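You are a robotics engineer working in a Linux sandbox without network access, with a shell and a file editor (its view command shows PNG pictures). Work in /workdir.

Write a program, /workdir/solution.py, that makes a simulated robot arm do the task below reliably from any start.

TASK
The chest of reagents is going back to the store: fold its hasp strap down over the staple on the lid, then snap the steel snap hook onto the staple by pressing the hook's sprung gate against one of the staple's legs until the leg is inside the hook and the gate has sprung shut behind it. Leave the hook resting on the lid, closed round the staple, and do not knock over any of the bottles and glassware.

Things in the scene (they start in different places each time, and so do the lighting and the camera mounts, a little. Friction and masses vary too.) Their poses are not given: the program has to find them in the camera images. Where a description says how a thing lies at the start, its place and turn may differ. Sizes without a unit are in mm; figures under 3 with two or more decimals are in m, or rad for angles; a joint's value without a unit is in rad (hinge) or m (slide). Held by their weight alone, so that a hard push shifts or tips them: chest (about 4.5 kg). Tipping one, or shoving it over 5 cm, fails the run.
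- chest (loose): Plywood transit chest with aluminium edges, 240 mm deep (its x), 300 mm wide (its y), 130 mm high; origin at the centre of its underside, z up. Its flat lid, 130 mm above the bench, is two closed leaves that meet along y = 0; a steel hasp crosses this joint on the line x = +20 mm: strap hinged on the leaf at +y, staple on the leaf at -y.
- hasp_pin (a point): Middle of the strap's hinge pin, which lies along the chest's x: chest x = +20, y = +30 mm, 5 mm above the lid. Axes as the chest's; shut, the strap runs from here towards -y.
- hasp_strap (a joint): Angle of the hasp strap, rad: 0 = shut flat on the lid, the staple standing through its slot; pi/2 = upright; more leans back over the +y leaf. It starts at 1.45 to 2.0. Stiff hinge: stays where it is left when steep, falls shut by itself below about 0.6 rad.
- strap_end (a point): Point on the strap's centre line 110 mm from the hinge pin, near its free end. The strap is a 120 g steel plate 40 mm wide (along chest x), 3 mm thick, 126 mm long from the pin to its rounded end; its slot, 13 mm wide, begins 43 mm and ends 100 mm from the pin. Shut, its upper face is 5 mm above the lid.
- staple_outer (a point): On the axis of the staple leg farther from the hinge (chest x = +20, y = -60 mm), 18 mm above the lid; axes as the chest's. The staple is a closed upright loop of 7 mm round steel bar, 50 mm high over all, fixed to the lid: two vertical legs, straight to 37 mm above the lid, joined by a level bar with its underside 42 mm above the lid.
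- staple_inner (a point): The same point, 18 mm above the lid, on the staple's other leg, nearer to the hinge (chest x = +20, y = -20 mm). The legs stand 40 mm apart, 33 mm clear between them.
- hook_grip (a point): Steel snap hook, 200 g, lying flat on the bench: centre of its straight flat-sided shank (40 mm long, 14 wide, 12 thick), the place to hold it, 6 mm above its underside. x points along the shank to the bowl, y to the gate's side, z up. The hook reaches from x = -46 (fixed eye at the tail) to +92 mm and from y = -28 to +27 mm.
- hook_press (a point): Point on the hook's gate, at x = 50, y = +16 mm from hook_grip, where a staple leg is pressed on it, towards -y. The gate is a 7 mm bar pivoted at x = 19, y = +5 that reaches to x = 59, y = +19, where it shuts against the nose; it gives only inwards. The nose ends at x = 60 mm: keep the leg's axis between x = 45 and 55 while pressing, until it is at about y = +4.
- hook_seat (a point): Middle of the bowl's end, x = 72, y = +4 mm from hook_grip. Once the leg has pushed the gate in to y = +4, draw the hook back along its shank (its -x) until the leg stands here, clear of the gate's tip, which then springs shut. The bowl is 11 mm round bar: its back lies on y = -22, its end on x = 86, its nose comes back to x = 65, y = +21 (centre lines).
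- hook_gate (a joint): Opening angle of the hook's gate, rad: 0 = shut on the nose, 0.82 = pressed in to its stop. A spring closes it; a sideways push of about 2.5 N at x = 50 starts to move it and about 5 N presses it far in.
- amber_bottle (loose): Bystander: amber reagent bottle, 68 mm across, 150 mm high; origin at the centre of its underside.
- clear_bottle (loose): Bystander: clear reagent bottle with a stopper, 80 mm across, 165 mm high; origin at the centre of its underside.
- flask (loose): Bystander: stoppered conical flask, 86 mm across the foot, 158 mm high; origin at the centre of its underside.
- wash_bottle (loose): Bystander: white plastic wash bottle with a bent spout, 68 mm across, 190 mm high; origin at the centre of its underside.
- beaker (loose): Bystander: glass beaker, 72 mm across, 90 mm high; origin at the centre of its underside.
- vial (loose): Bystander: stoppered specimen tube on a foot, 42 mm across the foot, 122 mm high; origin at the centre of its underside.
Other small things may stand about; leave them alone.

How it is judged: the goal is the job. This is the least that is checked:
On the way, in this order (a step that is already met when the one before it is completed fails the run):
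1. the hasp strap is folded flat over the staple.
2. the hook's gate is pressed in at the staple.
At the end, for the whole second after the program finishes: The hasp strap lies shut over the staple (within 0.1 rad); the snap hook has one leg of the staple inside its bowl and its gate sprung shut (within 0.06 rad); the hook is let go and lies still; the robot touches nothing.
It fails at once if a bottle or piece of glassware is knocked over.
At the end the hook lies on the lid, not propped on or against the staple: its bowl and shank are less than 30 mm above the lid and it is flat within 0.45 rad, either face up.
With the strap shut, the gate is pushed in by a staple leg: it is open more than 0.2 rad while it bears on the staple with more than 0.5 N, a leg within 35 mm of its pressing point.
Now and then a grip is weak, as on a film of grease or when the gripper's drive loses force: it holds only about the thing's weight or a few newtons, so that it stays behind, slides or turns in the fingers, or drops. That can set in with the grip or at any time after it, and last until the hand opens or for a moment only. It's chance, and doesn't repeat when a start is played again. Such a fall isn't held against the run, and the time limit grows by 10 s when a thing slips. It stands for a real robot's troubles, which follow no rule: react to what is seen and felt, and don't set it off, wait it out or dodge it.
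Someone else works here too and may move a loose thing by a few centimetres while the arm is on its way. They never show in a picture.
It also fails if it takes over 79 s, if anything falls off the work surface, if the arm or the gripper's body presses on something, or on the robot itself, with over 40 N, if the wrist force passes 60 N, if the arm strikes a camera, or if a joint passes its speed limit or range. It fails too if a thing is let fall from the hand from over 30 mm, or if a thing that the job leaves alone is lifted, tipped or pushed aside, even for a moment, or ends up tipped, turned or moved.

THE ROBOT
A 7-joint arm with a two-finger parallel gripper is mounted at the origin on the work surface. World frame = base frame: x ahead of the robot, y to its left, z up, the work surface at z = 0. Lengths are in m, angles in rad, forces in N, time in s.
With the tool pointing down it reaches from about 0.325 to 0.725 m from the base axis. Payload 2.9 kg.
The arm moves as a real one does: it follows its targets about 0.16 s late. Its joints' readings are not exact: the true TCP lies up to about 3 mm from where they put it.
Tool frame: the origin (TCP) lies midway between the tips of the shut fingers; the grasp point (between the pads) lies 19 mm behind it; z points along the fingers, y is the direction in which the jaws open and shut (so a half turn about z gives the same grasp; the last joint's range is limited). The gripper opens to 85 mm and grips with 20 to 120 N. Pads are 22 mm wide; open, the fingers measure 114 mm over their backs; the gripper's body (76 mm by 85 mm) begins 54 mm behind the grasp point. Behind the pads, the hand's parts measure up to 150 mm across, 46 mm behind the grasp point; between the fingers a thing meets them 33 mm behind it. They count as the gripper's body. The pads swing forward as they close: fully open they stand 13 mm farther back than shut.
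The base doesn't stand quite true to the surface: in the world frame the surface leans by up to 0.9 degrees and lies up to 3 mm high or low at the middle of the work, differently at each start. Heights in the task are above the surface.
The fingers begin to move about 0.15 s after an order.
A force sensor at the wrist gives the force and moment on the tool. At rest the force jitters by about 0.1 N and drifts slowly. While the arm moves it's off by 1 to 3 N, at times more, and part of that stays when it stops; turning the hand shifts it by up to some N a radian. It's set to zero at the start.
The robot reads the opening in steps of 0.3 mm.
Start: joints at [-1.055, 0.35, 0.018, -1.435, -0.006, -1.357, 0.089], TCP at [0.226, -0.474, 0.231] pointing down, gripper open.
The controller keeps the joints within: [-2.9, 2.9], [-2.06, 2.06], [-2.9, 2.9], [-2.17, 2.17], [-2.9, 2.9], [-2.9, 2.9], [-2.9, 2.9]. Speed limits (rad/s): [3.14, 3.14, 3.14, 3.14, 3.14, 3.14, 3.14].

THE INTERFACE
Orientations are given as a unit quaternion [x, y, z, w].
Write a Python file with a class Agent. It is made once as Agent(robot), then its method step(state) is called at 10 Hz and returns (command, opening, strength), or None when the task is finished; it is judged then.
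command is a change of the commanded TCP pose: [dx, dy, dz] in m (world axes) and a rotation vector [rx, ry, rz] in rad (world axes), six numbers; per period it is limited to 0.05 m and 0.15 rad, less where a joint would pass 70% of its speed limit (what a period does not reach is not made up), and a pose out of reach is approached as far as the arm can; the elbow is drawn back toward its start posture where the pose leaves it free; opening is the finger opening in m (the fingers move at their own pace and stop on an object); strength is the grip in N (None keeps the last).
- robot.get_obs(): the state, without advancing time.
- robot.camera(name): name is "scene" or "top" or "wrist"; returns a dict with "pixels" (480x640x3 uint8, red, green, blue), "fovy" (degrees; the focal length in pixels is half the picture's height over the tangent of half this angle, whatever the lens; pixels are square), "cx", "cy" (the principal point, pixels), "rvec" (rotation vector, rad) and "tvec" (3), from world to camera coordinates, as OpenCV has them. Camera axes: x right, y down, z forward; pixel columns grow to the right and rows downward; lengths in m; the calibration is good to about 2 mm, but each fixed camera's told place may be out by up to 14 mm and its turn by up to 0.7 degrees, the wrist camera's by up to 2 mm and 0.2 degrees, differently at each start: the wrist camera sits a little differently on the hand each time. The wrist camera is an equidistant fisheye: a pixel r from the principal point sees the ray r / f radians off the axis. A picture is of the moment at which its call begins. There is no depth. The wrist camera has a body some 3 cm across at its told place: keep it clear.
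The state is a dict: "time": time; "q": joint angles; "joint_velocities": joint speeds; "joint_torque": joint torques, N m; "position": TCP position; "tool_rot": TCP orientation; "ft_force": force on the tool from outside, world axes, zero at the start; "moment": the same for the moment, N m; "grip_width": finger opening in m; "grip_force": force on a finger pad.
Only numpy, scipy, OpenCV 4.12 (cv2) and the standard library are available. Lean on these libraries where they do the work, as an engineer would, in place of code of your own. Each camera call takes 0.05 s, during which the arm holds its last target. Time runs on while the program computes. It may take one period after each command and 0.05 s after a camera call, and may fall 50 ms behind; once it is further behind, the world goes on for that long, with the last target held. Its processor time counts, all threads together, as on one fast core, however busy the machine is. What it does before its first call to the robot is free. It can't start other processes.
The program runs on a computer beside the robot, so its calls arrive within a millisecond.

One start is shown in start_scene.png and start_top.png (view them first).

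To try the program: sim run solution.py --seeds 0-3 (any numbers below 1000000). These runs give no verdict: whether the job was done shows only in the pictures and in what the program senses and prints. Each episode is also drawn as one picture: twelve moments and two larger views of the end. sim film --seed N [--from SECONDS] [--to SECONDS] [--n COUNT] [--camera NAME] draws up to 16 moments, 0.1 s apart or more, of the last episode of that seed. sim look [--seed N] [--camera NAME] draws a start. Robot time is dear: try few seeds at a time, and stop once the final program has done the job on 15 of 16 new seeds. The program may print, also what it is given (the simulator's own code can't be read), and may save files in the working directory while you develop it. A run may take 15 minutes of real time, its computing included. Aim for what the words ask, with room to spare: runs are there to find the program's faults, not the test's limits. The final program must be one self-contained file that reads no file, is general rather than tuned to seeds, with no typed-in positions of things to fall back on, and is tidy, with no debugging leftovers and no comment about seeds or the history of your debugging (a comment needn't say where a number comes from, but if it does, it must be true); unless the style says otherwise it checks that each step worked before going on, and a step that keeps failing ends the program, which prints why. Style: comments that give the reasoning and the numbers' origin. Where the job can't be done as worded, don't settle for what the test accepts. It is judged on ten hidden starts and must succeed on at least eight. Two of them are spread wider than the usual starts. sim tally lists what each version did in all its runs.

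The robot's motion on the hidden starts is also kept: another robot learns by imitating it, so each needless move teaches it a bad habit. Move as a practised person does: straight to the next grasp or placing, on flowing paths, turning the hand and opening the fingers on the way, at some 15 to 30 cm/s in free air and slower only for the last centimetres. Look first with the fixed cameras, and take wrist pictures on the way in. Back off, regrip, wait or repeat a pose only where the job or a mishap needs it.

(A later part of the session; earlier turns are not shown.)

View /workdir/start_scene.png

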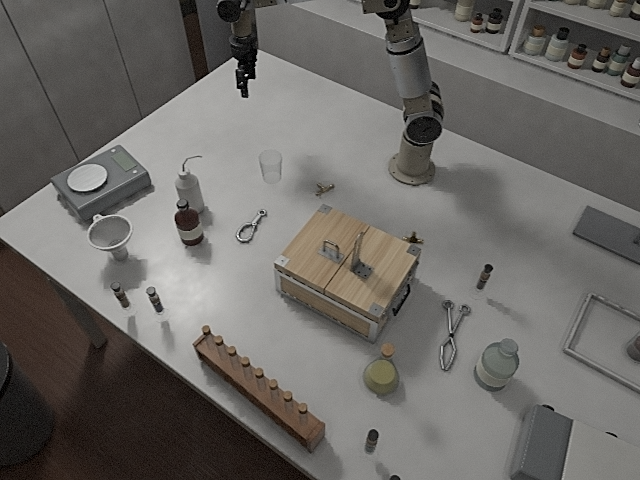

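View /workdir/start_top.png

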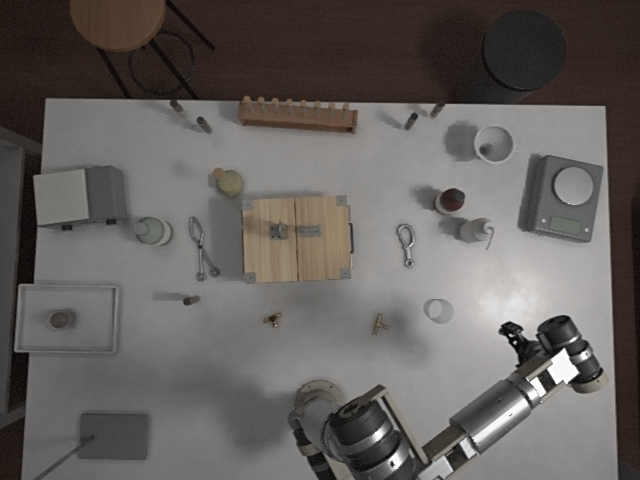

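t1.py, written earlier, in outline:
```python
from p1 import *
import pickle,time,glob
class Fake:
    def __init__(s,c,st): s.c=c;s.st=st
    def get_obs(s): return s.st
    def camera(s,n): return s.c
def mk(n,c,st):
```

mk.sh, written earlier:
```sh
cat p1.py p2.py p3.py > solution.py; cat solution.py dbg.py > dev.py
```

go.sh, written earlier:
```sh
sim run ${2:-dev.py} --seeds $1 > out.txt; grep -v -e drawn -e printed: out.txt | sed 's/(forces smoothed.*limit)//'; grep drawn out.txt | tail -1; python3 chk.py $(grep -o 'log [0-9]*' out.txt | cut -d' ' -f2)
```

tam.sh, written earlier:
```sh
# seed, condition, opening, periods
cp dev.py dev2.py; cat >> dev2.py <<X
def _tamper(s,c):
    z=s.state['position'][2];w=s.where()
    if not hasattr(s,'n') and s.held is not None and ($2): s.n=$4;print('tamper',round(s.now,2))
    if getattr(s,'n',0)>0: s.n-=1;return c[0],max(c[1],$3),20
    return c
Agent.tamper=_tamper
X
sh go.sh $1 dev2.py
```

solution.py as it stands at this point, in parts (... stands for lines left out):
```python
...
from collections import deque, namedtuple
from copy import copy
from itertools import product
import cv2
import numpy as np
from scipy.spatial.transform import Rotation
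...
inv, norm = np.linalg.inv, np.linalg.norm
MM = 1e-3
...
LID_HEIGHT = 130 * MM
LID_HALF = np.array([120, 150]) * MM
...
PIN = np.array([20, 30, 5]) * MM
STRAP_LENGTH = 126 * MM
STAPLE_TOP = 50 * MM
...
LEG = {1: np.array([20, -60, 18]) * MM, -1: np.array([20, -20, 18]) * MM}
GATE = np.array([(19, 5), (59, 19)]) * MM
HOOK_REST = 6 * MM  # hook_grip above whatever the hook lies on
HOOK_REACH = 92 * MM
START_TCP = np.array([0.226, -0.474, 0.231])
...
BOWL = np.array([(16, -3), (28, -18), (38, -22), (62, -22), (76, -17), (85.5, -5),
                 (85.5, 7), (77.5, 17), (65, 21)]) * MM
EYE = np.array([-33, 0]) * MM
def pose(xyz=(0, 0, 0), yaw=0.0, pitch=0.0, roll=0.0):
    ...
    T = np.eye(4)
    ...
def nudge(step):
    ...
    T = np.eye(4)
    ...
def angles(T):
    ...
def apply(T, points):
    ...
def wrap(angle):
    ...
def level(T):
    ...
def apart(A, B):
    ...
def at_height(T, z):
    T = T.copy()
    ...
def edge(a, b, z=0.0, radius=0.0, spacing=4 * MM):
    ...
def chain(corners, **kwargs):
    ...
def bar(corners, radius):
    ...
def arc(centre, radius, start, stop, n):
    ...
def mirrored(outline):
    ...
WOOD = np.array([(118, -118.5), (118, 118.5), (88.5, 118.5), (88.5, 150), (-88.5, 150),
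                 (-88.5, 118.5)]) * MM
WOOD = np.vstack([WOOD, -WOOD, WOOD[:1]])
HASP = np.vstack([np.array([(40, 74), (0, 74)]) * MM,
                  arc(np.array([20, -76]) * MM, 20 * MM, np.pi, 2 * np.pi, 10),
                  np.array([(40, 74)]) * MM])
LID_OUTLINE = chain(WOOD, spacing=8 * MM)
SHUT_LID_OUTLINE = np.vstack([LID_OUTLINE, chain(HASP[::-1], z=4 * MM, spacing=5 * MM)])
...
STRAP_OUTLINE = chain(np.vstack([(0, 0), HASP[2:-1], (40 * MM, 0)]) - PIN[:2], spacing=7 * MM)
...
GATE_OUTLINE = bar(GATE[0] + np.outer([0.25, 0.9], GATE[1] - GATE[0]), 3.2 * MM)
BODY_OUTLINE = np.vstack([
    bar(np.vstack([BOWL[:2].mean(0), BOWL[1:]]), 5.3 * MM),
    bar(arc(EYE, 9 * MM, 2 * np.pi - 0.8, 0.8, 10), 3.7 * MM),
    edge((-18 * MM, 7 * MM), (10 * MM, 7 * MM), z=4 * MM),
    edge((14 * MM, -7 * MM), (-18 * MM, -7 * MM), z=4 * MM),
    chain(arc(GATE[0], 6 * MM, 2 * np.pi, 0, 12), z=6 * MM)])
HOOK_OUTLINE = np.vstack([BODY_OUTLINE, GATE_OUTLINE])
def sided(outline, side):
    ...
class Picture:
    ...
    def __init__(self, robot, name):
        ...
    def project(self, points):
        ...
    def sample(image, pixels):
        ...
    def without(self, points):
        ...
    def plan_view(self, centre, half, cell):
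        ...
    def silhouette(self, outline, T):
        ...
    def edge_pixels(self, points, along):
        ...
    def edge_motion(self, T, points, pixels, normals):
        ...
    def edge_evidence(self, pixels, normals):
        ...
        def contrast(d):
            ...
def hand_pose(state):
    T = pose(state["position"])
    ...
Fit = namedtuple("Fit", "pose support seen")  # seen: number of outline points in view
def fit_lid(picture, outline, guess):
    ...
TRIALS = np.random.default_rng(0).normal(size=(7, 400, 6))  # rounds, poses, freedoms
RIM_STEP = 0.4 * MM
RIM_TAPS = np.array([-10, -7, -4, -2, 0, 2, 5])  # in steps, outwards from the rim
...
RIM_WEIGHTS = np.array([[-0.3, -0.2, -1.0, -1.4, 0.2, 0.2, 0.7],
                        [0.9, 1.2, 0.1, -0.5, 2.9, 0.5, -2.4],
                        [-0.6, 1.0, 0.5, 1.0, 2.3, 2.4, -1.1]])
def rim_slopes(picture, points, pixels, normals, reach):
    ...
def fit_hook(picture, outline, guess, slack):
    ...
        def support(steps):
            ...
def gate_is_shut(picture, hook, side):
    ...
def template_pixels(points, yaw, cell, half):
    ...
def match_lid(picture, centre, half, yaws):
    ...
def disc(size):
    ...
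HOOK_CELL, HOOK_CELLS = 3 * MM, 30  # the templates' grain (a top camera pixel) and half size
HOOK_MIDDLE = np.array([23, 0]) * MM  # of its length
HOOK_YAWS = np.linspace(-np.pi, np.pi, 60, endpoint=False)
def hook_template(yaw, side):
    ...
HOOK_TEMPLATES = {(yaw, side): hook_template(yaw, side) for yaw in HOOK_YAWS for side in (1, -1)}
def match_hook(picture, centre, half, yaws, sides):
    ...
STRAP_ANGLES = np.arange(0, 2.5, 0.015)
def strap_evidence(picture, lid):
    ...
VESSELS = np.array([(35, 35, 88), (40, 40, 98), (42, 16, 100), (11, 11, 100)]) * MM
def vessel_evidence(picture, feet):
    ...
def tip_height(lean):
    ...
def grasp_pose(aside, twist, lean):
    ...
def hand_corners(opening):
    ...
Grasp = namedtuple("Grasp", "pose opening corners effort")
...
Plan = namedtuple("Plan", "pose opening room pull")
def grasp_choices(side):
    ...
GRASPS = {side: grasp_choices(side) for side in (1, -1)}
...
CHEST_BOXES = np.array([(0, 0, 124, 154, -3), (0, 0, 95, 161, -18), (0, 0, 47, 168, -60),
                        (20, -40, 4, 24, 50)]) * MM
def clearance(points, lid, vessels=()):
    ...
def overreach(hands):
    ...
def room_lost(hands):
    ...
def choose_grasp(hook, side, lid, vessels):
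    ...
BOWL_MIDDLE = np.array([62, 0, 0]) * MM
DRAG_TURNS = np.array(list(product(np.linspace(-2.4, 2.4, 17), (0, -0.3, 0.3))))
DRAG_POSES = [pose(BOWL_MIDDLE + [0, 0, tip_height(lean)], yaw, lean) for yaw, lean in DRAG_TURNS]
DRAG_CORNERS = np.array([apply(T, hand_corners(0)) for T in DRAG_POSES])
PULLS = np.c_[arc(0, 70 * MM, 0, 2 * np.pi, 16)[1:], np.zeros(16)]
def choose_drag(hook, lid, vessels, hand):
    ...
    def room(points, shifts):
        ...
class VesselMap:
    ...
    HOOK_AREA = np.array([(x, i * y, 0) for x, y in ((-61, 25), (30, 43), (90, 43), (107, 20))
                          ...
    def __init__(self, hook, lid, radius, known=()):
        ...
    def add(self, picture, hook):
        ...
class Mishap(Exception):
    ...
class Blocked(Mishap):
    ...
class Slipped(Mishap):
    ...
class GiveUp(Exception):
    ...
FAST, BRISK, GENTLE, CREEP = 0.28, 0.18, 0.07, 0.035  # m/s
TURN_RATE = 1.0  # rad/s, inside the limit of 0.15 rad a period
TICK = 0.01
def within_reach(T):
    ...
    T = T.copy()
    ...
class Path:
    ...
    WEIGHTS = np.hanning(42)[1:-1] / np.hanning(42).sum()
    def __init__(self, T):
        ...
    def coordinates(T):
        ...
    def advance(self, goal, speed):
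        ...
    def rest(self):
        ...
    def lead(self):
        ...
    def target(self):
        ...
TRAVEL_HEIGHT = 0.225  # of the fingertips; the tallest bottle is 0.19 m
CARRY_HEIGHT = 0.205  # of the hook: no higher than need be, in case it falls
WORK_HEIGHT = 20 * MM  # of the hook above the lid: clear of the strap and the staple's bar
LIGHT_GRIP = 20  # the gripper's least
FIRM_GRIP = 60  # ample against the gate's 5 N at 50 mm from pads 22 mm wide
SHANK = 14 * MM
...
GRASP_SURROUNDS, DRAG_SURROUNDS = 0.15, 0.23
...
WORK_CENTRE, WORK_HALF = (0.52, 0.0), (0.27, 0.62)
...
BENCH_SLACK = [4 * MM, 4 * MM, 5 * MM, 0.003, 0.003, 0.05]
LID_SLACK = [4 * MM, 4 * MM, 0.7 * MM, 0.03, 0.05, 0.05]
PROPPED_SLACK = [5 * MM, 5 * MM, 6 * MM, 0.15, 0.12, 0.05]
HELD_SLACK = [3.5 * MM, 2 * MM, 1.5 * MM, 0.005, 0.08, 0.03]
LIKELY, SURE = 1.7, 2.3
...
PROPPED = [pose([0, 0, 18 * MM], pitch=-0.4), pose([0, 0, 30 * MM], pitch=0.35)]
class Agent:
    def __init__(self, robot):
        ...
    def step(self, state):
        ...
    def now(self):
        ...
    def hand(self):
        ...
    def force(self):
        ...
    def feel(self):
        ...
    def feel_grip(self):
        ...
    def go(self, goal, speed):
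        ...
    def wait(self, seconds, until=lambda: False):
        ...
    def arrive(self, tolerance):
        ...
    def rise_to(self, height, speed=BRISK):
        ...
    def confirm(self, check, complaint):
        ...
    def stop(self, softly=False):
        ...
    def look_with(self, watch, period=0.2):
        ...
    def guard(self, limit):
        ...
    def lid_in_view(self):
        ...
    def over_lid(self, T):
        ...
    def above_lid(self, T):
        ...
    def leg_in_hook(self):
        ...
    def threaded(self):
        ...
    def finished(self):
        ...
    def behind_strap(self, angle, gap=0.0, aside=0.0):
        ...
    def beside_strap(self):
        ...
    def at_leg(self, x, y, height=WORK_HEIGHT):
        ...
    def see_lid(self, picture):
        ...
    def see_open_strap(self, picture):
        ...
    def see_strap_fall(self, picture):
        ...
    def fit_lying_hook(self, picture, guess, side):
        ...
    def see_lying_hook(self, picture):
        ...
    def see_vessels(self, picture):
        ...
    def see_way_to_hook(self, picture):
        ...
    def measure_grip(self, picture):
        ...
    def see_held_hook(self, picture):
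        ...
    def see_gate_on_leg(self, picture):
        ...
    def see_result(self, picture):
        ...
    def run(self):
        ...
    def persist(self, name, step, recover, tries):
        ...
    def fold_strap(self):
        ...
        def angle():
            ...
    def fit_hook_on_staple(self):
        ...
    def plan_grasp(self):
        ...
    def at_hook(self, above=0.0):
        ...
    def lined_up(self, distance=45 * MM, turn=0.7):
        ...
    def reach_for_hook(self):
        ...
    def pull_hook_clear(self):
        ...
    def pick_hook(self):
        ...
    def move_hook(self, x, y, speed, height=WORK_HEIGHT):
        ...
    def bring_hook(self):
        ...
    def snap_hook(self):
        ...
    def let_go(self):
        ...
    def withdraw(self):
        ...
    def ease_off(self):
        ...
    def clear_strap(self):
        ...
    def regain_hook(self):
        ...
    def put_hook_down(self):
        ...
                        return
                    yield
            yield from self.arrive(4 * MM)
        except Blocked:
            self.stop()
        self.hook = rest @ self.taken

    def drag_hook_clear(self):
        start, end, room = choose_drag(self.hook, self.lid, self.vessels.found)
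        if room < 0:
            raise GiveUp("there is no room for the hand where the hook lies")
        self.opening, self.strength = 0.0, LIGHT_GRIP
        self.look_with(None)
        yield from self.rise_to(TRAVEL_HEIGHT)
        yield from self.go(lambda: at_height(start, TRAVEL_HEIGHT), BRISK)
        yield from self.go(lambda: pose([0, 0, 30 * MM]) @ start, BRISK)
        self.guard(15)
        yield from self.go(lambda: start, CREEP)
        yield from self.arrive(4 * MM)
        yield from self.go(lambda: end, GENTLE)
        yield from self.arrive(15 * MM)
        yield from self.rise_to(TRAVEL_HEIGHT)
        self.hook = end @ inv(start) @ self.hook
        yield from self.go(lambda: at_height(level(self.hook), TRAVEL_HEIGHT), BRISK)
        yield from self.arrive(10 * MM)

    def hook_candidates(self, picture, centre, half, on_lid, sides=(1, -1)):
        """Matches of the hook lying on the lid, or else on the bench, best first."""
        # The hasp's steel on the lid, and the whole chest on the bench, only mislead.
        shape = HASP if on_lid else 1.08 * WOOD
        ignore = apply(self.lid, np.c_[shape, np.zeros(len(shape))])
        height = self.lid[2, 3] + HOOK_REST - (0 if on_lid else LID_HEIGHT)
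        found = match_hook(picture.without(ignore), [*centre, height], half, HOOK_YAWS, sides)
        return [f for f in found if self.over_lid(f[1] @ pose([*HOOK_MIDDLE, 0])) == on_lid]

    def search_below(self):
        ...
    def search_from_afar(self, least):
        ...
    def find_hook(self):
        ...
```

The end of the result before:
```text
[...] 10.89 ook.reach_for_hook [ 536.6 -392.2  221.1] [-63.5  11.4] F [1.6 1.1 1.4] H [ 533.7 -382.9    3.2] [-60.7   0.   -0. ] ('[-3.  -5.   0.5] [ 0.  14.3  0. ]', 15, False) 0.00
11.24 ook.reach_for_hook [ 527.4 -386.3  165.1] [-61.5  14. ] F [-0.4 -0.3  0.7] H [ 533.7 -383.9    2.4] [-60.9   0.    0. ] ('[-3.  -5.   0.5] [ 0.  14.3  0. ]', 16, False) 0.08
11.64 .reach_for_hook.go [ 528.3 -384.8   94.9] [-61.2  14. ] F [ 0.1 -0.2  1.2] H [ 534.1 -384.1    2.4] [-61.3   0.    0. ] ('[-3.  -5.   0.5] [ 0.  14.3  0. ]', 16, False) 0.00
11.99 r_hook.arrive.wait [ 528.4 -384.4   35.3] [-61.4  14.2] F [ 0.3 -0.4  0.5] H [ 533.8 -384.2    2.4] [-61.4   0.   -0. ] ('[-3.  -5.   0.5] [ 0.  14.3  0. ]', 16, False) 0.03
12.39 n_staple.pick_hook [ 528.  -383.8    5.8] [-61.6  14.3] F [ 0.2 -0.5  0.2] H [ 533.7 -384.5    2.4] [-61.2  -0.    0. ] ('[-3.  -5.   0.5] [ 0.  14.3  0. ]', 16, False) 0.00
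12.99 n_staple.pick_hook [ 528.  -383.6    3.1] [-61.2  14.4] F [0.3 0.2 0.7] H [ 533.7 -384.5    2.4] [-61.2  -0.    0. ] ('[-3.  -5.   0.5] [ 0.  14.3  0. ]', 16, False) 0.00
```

```bash
cd /workdir && cat p1.py p2.py p3.py | cmp - solution.py; cat tam.sh; sed -n '/def plan_grasp/,/self.guard(40)/p' p3.py
```

```text
# seed, condition, opening, periods
cp dev.py dev2.py; cat >> dev2.py <<X
def _tamper(s,c):
    z=s.state['position'][2];w=s.where()
    if not hasattr(s,'n') and s.held is not None and ($2): s.n=$4;print('tamper',round(s.now,2))
    if getattr(s,'n',0)>0: s.n-=1;return c[0],max(c[1],$3),20
    return c
Agent.tamper=_tamper
X
sh go.sh $1 dev2.py
    def plan_grasp(self):
        """Grip the hook where it lies if that leaves about 5 mm; else first pull it clear."""
        plan = choose_grasp(self.hook, self.side, self.lid, self.vessels.found)
        # The estimates wander by some 3 mm; that alone should not change a plan under way.
        lead, enough = self.path.lead(), 5 * MM
        if self.plan and self.lined_up():
            enough = 1 * MM if self.plan.pull is None else 14 * MM
        if plan.room < enough:
            drag = choose_drag(level(self.hook), self.lid, self.vessels.found, lead)
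            plan = max(plan, drag, key=lambda p: p.room)
        self.plan, self.opening = plan, plan.opening

    def at_hook(self, above=0.0):
        yaw, pitch, _ = angles(self.hook)
        return pose(self.hook[:3, 3] + [0, 0, above], yaw, pitch) @ self.plan.pose

    def lined_up(self, distance=45 * MM, turn=0.7):
        """Is the hand over its planned place? By default, as near as one grasp is to another."""
        lead, goal = self.path.lead(), self.at_hook()
        return apart(lead, goal) < distance and abs(angles(inv(lead) @ goal)[0]) < turn

    def reach_for_hook(self):
        self.plan_grasp()
        self.look_with(self.see_way_to_hook)
        self.guard(20)
        if not self.lined_up(30 * MM) or self.path.lead()[2, 3] > TRAVEL_HEIGHT - 40 * MM:
            # Over the glassware, then straight down between it.
            yield from self.rise_to(TRAVEL_HEIGHT - 5 * MM)
            yield from self.go(lambda: at_height(self.at_hook(), TRAVEL_HEIGHT), FAST)
            yield from self.confirm(lambda: self.now - self.hook_seen < 1.0,
                                    "the hook is not where it was thought to be")
            yield from self.go(lambda: at_height(self.at_hook(), TRAVEL_HEIGHT), FAST)
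        elif not self.lined_up(4 * MM, 0.15):
            yield from self.rise_to(self.hook[2, 3] + 20 * MM)
        if self.path.lead()[2, 3] > self.hook[2, 3] + 15 * MM:
            for _ in self.go(lambda: self.at_hook(25 * MM), BRISK):
                if not self.lined_up() or self.plan.room < 0:
                    raise Mishap("the way down to the hook is not free")
                yield
        self.guard(12)
        yield from self.go(self.at_hook, GENTLE)
        yield from self.arrive(6 * MM)  # the rest is covered before the fingers touch
        self.look_with(None)

    def pull_hook_clear(self):
        pull = self.plan.pull
        end = pose(pull) @ self.path.lead()
        self.guard(15)
        yield from self.go(lambda: end, GENTLE)
        yield from self.arrive(15 * MM)
        # Like a trailer the hook swings in behind its bowl, about halving tan(angle / 2).
        heading = np.arctan2(pull[1], pull[0])
        angle = 2 * np.arctan(np.tan((angles(self.hook)[0] - heading) / 2) / 2)
        self.hook = pose(apply(self.hook, BOWL_MIDDLE) + pull, heading + angle) @ pose(-BOWL_MIDDLE)
        self.plan = None
        yield from self.rise_to(TRAVEL_HEIGHT - 5 * MM, FAST)

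    def pick_hook(self):
        for _ in range(3):
            yield from self.reach_for_hook()
            if self.plan.pull is None:
                break
            print(f"{self.now:.1f} s: no room to grip the hook where it lies; pulling it clear.")
            yield from self.pull_hook_clear()
        else:
            raise GiveUp("the hook cannot be pulled clear")

        self.guard(40)
```

```bash
cd /workdir && sh tam.sh 27,29 "'bring' in w and z>.12" 0.03 4; cp dev.py dev2.py; cat >> dev2.py <<'X'
def _tamper(s,c):
    if not hasattr(s,'n') and 'reach_for' in s.where() and norm(c[0][:2])>.025: s.n=1;print('lost',s.now,norm(c[0][:3]));return c[0]*0,c[1],c[2]
    return c
Agent.tamper=_tamper
X
sh go.sh 102 dev2.py; sim tally | tail -3
```

```text
seed 27: ran (21.98 s, 0.33 s of it while the program computed)
  peaks : {'wrist_N': 4.49, 'joint_speed': 0.41}; upsets: ['chest was moved 32 mm at 1.8 s']
    tamper 10.02
    10.3 s, fitting the hook: the grip has lost its force.
    Done: the strap is shut and the hook lies closed round the staple.
    log 872 cpu max 0.29 grasp [0.0, 0.0, 0.0, 29.89] side -1 leg [74.  5.] z 7
seed 29: ran (22.27 s, 0.23 s of it while the program computed)
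  peaks : {'wrist_N': 4.15, 'joint_speed': 0.37}
    tamper 10.42
    10.7 s, fitting the hook: the grip has lost its force.
    Done: the strap is shut and the hook lies closed round the staple.
    log 33338 cpu max 0.30 grasp [0.0, 0.0, 0.0, 26.38] side 1 leg [74.  3.] z 7
2 run
seed 29 drawn, picture: /workdir/pics/film_76_29.png
872 kind 3 at [ -27.1 -133.6] moved [2. 2.] {'fold_': 4, 'pick_': 4, 'bring': 4, 'ease_': 2, 'regai': 3, 'snap_': 5, 'let_g': 2, 'withd': 1, '': 1}
33338 kind 0 at [168.9 -34.4] moved [ 7. -2.] {'fold_': 2, 'pick_': 3, 'bring': 4, 'ease_': 3, 'regai': 1, 'snap_': 4, 'let_g': 2, 'withd': 2, '': 1}
seed 102: ran (18.78 s, 0.23 s of it while the program computed)
  peaks : {'wrist_N': 10.21, 'joint_speed': 0.38}; upsets: ['chest was moved 26 mm at 3.2 s']
    lost 4.95 0.02837768049262501
    6.7 s, fitting the hook: the arm has not followed its commands.
    Done: the strap is shut and the hook lies closed round the staple.
    log 11024 cpu max 0.38 grasp [0.0, 0.0, 0.0, 94.63] side 1 leg [72.  3.] z 7
1 run
seed 102 drawn, picture: /workdir/pics/film_77_102.png
11024 {'fold_': 2, 'pick_': 8, 'ease_': 3, 'bring': 12, 'snap_': 4, 'let_g': 2, 'withd': 2, '': 0}
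version 30, dev2.py: 2 runs, on seeds 27,29; peak wrist force 4 N, highest fall 138 mm, largest shift of a thing to be left alone 0 mm
version 31, dev2.py: 1 runs, on seeds 102; peak wrist force 10 N, highest fall 0 mm, largest shift of a thing to be left alone 0 mm
The program as it stands hasn't run.
```

```bash
cd /workdir && python3 - <<'E'
from t1 import *
L,P=pickle.load(open('d/r11024.pkl','rb'))
for l in L:
    st=l['st']
    if 6<st['time']<12.8: print('%.2f'%st['time'],l['w'][-25:],st['position']*1e3,'C',l['cmd'][:3,3]*1e3,st['ft_force'])
E
```

```text
6.10 .pick_hook.reach_for_hook [478.1 151.3 223.2] C [475.1 253.4 224.3] [ 0.2 -0.9 -0.3]
6.20 .pick_hook.reach_for_hook [478.6 174.2 223.7] C [471.1 289.7 222. ] [-0.2 -0.6  0.6]
6.35 .pick_hook.reach_for_hook [475.9 217.5 223.8] C [469.7 300.4 211.9] [-1.3 -0.4 -0.8]
6.45 .pick_hook.reach_for_hook [472.2 246.6 221.8] C [469.3 301.9 186.3] [0.5 0.1 0.5]
6.60 .pick_hook.reach_for_hook [468.4 269.5 212.2] C [469.2 301.8 168.3] [-0.1  0.   0.7]
6.70 persist.ease_off.wait [470.2 276.6 198. ] C [470.2 276.6 198. ] [-0.1  0.4  0.7]
6.80 persist.ease_off.wait [469.3 274.7 184.2] C [470.2 276.6 198. ] [-1.2  2.5 -1.8]
6.90 persist.ease_off.wait [471.  261.5 186.6] C [470.2 276.6 198. ] [-0.7 -0.2  1.1]
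7.00 sist.ease_off.arrive.wait [473.6 248.7 191.8] C [470.2 276.6 198. ] [-0.2  0.5  0. ]
7.10 sist.ease_off.arrive.wait [473.8 244.8 193.4] C [470.2 276.6 198. ] [0.1 0.3 0.3]
7.20 sist.ease_off.arrive.wait [471.8 246.9 194. ] C [470.2 276.6 198. ] [-0.  -0.1  0. ]
7.30 sist.ease_off.arrive.wait [469.9 249.1 193.9] C [470.2 276.6 198. ] [ 0.  -0.1 -0.1]
7.40 sist.ease_off.arrive.wait [467.9 252.1 193.8] C [470.2 276.6 198. ] [-0.4  0.2  0.2]
7.50 sist.ease_off.arrive.wait [468.  250.9 193.7] C [470.2 276.6 198. ] [-0.  -0.4 -0.2]
7.60 sist.ease_off.arrive.wait [468.3 248.8 193.9] C [470.2 276.6 198. ] [ 0.  -0.5 -0.2]
7.70 sist.ease_off.arrive.wait [469.1 248.6 195. ] C [470.2 276.6 198. ] [-0.  -0.  -0.3]
7.80 sist.ease_off.arrive.wait [469.6 248.6 196. ] C [470.2 276.6 198. ] [-0.  -0.2 -0.2]
7.90 sist.ease_off.arrive.wait [470.  248.8 196.6] C [470.2 276.6 198. ] [0.  0.2 0.3]
8.00 reach_for_hook.rise_to.go [470.1 248.6 196. ] C [470.1 248.6 196.5] [-0.   0.1  0. ]
8.38 ck_hook.reach_for_hook.go [470.4 248.5 194.8] C [470.1 249.9 206.8] [0.1 0.1 0.1]
8.53 .pick_hook.reach_for_hook [470.4 248.6 196. ] C [469.6 259.3 217.3] [-0.2 -0.1 -0.5]
8.63 .pick_hook.reach_for_hook [470.6 249.7 201.2] C [468.3 288.9 221. ] [-0.2 -0.3 -0.3]
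8.78 .pick_hook.reach_for_hook [472.4 255.9 213.4] C [467.8 299.4 211.7] [-0.5 -0.9  0.4]
8.88 .pick_hook.reach_for_hook [473.8 268.6 217. ] C [467.7 300.9 186.3] [0.3 0.4 1. ]
9.03 .pick_hook.reach_for_hook [465.8 298.3 209.8] C [467.7 300.9 168.3] [-2.8  2.5  0.5]
9.13 .pick_hook.reach_for_hook [468.9 303.6 197. ] C [467.6 300.9 141.3] [ 0.8 -0.2  1.1]
9.28 .pick_hook.reach_for_hook [468.8 305.9 173.5] C [467.6 300.9 123.3] [-0.2 -0.1  2.3]
9.38 .pick_hook.reach_for_hook [467.9 307.6 154.1] C [467.4 300.8  96.3] [-0.5  1.1 -0.4]
9.53 .pick_hook.reach_for_hook [468.2 307.4 128.9] C [467.3 300.7  78.3] [ 0.1 -0.1  1.2]
9.63 ck_hook.reach_for_hook.go [468.2 307.4 109.2] C [467.3 300.5  51.3] [-0.2  0.7  0.3]
9.78 ck_hook.reach_for_hook.go [468.  307.3  83.8] C [467.3 300.3  34.9] [-0.1  0.5  0.5]
9.88 ck_hook.reach_for_hook.go [468.  307.2  64.2] C [467.5 300.   18.6] [-0.2 -0.4 -0.1]
10.03 each_for_hook.arrive.wait [467.8 306.7  40.8] C [467.5 300.   11.5] [-0.8  0.4  0.3]
10.13 each_for_hook.arrive.wait [467.8 305.   27.1] C [467.5 299.9   2.8] [-0.2  0.5 -0.5]
10.28 each_for_hook.arrive.wait [467.9 302.3  13.6] C [467.5 299.9   0.6] [-0.5 -0.   0. ]
10.38 each_for_hook.arrive.wait [468.1 301.    6.6] C [467.5 299.9   0.4] [-0.1 -0.2 -0.6]
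10.53 _hook_on_staple.pick_hook [468.5 299.8   1.2] C [467.5 299.9   0.4] [-0.  -0.1  0. ]
10.63 _hook_on_staple.pick_hook [468.6 299.5   0.1] C [467.5 299.9   0.4] [-0.1  0.1  0.2]
10.73 _hook_on_staple.pick_hook [468.2 299.5  -0.5] C [467.5 299.9   0.4] [0.1 0.2 0. ]
10.83 _hook_on_staple.pick_hook [468.  300.3  -0.7] C [467.5 299.9   0.4] [0.8 0.4 1.2]
10.93 _hook_on_staple.pick_hook [467.7 300.8  -0.6] C [467.5 299.9   0.4] [0.1 2.3 5. ]
11.03 _hook_on_staple.pick_hook [467.6 300.9  -0.6] C [467.5 299.9   0.4] [0.4 2.1 7.3]
11.13 _hook_on_staple.pick_hook [467.5 300.9  -0.6] C [467.5 299.9   0.4] [1.  4.4 4.5]
11.23 ple.bring_hook.rise_to.go [467.5 300.9  -0.6] C [467.5 299.9   1.1] [0.8 3.8 6.7]
11.33 ple.bring_hook.rise_to.go [467.4 300.7  -0.4] C [467.5 299.9  14.7] [-0.6  3.6 11.6]
11.48 ple.bring_hook.rise_to.go [467.2 299.8  -0.4] C [467.5 299.9  34.5] [0.9 1.8 3.8]
11.58 ple.bring_hook.rise_to.go [463.6 296.1   3.2] C [467.5 299.9  67.5] [-0.1  0.7 -3.9]
11.73 ple.bring_hook.rise_to.go [466.5 298.   26.3] C [467.5 299.9  89.5] [ 0.2  0.6 -3.3]
11.83 ple.bring_hook.rise_to.go [466.7 298.3  48.7] C [467.5 299.9 122.5] [ 0.1  1.1 -2. ]
11.98 ple.bring_hook.rise_to.go [467.3 298.8  79.4] C [467.5 299.9 144.5] [ 0.1  0.6 -4.3]
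12.08 e.bring_hook.move_hook.go [466.7 298.  103. ] C [467.5 299.8 177.3] [-0.7  0.7 -1.9]
12.23 e.bring_hook.move_hook.go [467.3 298.  134.4] C [467.1 295.5 195.1] [-0.2 -0.5 -3.5]
12.33 e.bring_hook.move_hook.go [466.8 297.9 157.4] C [464.6 267.4 204.2] [ 0.1  0.1 -1.8]
12.48 e.bring_hook.move_hook.go [466.8 294.2 183.7] C [462.1 240.  203.9] [ 0.8  1.8 -1.1]
12.58 e.bring_hook.move_hook.go [466.9 280.6 196.5] C [458.4 198.1 203.1] [0.3 2.  0.3]
12.73 e.bring_hook.move_hook.go [464.9 244.9 202.4] C [455.9 170.3 202.5] [ 0.2 -0.1 -2.3]
```

```bash
cd /workdir && python3 - <<'E'
import ast,re
s=open('solution.py').read();t=ast.parse(s)
names=[n.name for n in ast.walk(t) if isinstance(n,(ast.FunctionDef,ast.ClassDef))]+[x.id for n in t.body if isinstance(n,ast.Assign) for x in ast.walk(n.targets[0]) if isinstance(x,ast.Name)]
print('unused',[n for n in names if len(re.findall(r'\b'+n+r'\b',s))<2])
E
md5sum solution.py; sh go.sh 300-307 solution.py; sim tally | tail -1
```

```text
unused ['Agent', 'drag_hook_clear']
4806e0bfdbe98abde1096663bbf96060  solution.py
seed 300: ran (17.25 s, 0.05 s of it while the program computed)
  peaks : {'wrist_N': 4.58, 'joint_speed': 0.38}; upsets: ['chest was moved 15 mm at 4.4 s']
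    Done: the strap is shut and the hook lies closed round the staple.
seed 301: ran (17.16 s, 0.06 s of it while the program computed)
  peaks : {'wrist_N': 14.37, 'joint_speed': 0.54}; upsets: ['chest was moved 23 mm at 3.2 s']
    Done: the strap is shut and the hook lies closed round the staple.
seed 302: ran (15.9 s, 0.05 s of it while the program computed)
  peaks : {'wrist_N': 4.98, 'joint_speed': 0.54}; upsets: ['chest was moved 35 mm at 2.1 s']
    Done: the strap is shut and the hook lies closed round the staple.
seed 303: ran (16.9 s, 0.05 s of it while the program computed)
  peaks : {'wrist_N': 4.83, 'joint_speed': 0.28}
    Done: the strap is shut and the hook lies closed round the staple.
seed 304: ran (16.25 s)
  peaks : {'wrist_N': 8.22, 'joint_speed': 0.32}
    Done: the strap is shut and the hook lies closed round the staple.
seed 305: ran (16.45 s, 0.05 s of it while the program computed)
  peaks : {'wrist_N': 4.27, 'joint_speed': 0.36}; upsets: ['chest was moved 32 mm at 2.0 s']
    Done: the strap is shut and the hook lies closed round the staple.
seed 306: ran (17.46 s, 0.06 s of it while the program computed)
  peaks : {'wrist_N': 4.85, 'joint_speed': 0.37}; upsets: ['chest was moved 31 mm at 1.7 s']
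    Done: the strap is shut and the hook lies closed round the staple.
seed 307: ran (16.6 s)
  peaks : {'wrist_N': 4.63, 'joint_speed': 0.4}
    Done: the strap is shut and the hook lies closed round the staple.
8 run
seed 307 drawn, picture: /workdir/pics/film_85_307.png
version 32, solution.py as it stands: 8 runs, on seeds 300-307; peak wrist force 14 N, highest fall 1 mm, largest shift of a thing to be left alone 0 mm
```

```bash
cd /workdir && cp solution.py /tmp/v32.py && python3 - <<'E'
s=open('p3.py').read();i=s.index('    def drag_hook_clear');j=s.index('    def hook_candidates');open('p3.py','w').write(s[:i]+s[j:])
E
sh mk.sh; diff /tmp/v32.py solution.py | grep -c '^>' ; python3 - <<'E'
import ast,re
s=open('solution.py').read();t=ast.parse(s)
names=[n.name for n in ast.walk(t) if isinstance(n,(ast.FunctionDef,ast.ClassDef))]+[x.id for n in t.body if isinstance(n,ast.Assign) for x in ast.walk(n.targets[0]) if isinstance(x,ast.Name)]
print('unused',[n for n in names if len(re.findall(r'\b'+n+r'\b',s))<2])
E
sh go.sh 308-315 solution.py; sim tally | tail -2; python3 - <<'E'
import cv2,glob,os,numpy as np
W=[];T=[]
for s in range(300,316):
    I=cv2.imread(max(glob.glob(f'pics/film_*_{s}.png'),key=os.path.getmtime))
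    W.append(cv2.putText(cv2.resize(I[740:980,160:400],None,fx=2,fy=2,interpolation=cv2.INTER_CUBIC),str(s),(5,30),0,1,(0,0,255),2))
    T.append(cv2.putText(np.hstack([I[:225,:300],I[450:675,900:]]),str(s),(5,215),0,.7,(0,255,255),2))
g=lambda A:np.vstack([np.hstack(A[i:i+4]) for i in range(0,16,4)])
cv2.imwrite('m.png',g(W));cv2.imwrite('m1.png',g(T))
E
```

View /workdir/m.png

View /workdir/m1.png

```text
0
unused ['Agent']
seed 308: ran (15.35 s)
  peaks : {'wrist_N': 4.55, 'joint_speed': 0.5}; upsets: ['chest was moved 21 mm at 2.0 s']
    Done: the strap is shut and the hook lies closed round the staple.
seed 309: ran (16.32 s, 0.07 s of it while the program computed)
  peaks : {'wrist_N': 8.67, 'joint_speed': 0.31}
    Done: the strap is shut and the hook lies closed round the staple.
seed 310: ran (16.1 s)
  peaks : {'wrist_N': 4.92, 'joint_speed': 0.28}
    Done: the strap is shut and the hook lies closed round the staple.
seed 311: ran (16.75 s, 0.05 s of it while the program computed)
  peaks : {'wrist_N': 5.24, 'joint_speed': 0.3}
    Done: the strap is shut and the hook lies closed round the staple.
seed 312: ran (18.05 s, 0.05 s of it while the program computed)
  peaks : {'wrist_N': 4.74, 'joint_speed': 0.35}; upsets: ['chest was moved 31 mm at 4.0 s']
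    Done: the strap is shut and the hook lies closed round the staple.
seed 313: ran (17.41 s, 0.06 s of it while the program computed)
  peaks : {'wrist_N': 4.9, 'joint_speed': 0.27}; upsets: ['chest was moved 16 mm at 1.7 s']
    Done: the strap is shut and the hook lies closed round the staple.
seed 314: ran (21.25 s, 0.05 s of it while the program computed)
  peaks : {'wrist_N': 32.22, 'joint_speed': 0.37}; upsets: ['chest was moved 18 mm at 3.9 s']
    4.2 s, folding the strap: the hand met something with 27 N.
    Done: the strap is shut and the hook lies closed round the staple.
seed 315: ran (18.15 s)
  peaks : {'wrist_N': 7.19, 'joint_speed': 0.29}
    14.2 s, fitting the hook: the chest moved as the hook came up to the staple.
    Done: the strap is shut and the hook lies closed round the staple.
8 run
seed 315 drawn, picture: /workdir/pics/film_93_315.png
version 32, solution.py: 8 runs, on seeds 300-307; peak wrist force 14 N, highest fall 1 mm, largest shift of a thing to be left alone 0 mm
version 33, solution.py as it stands: 8 runs, on seeds 308-315; peak wrist force 32 N, highest fall 1 mm, largest shift of a thing to be left alone 0 mm
```

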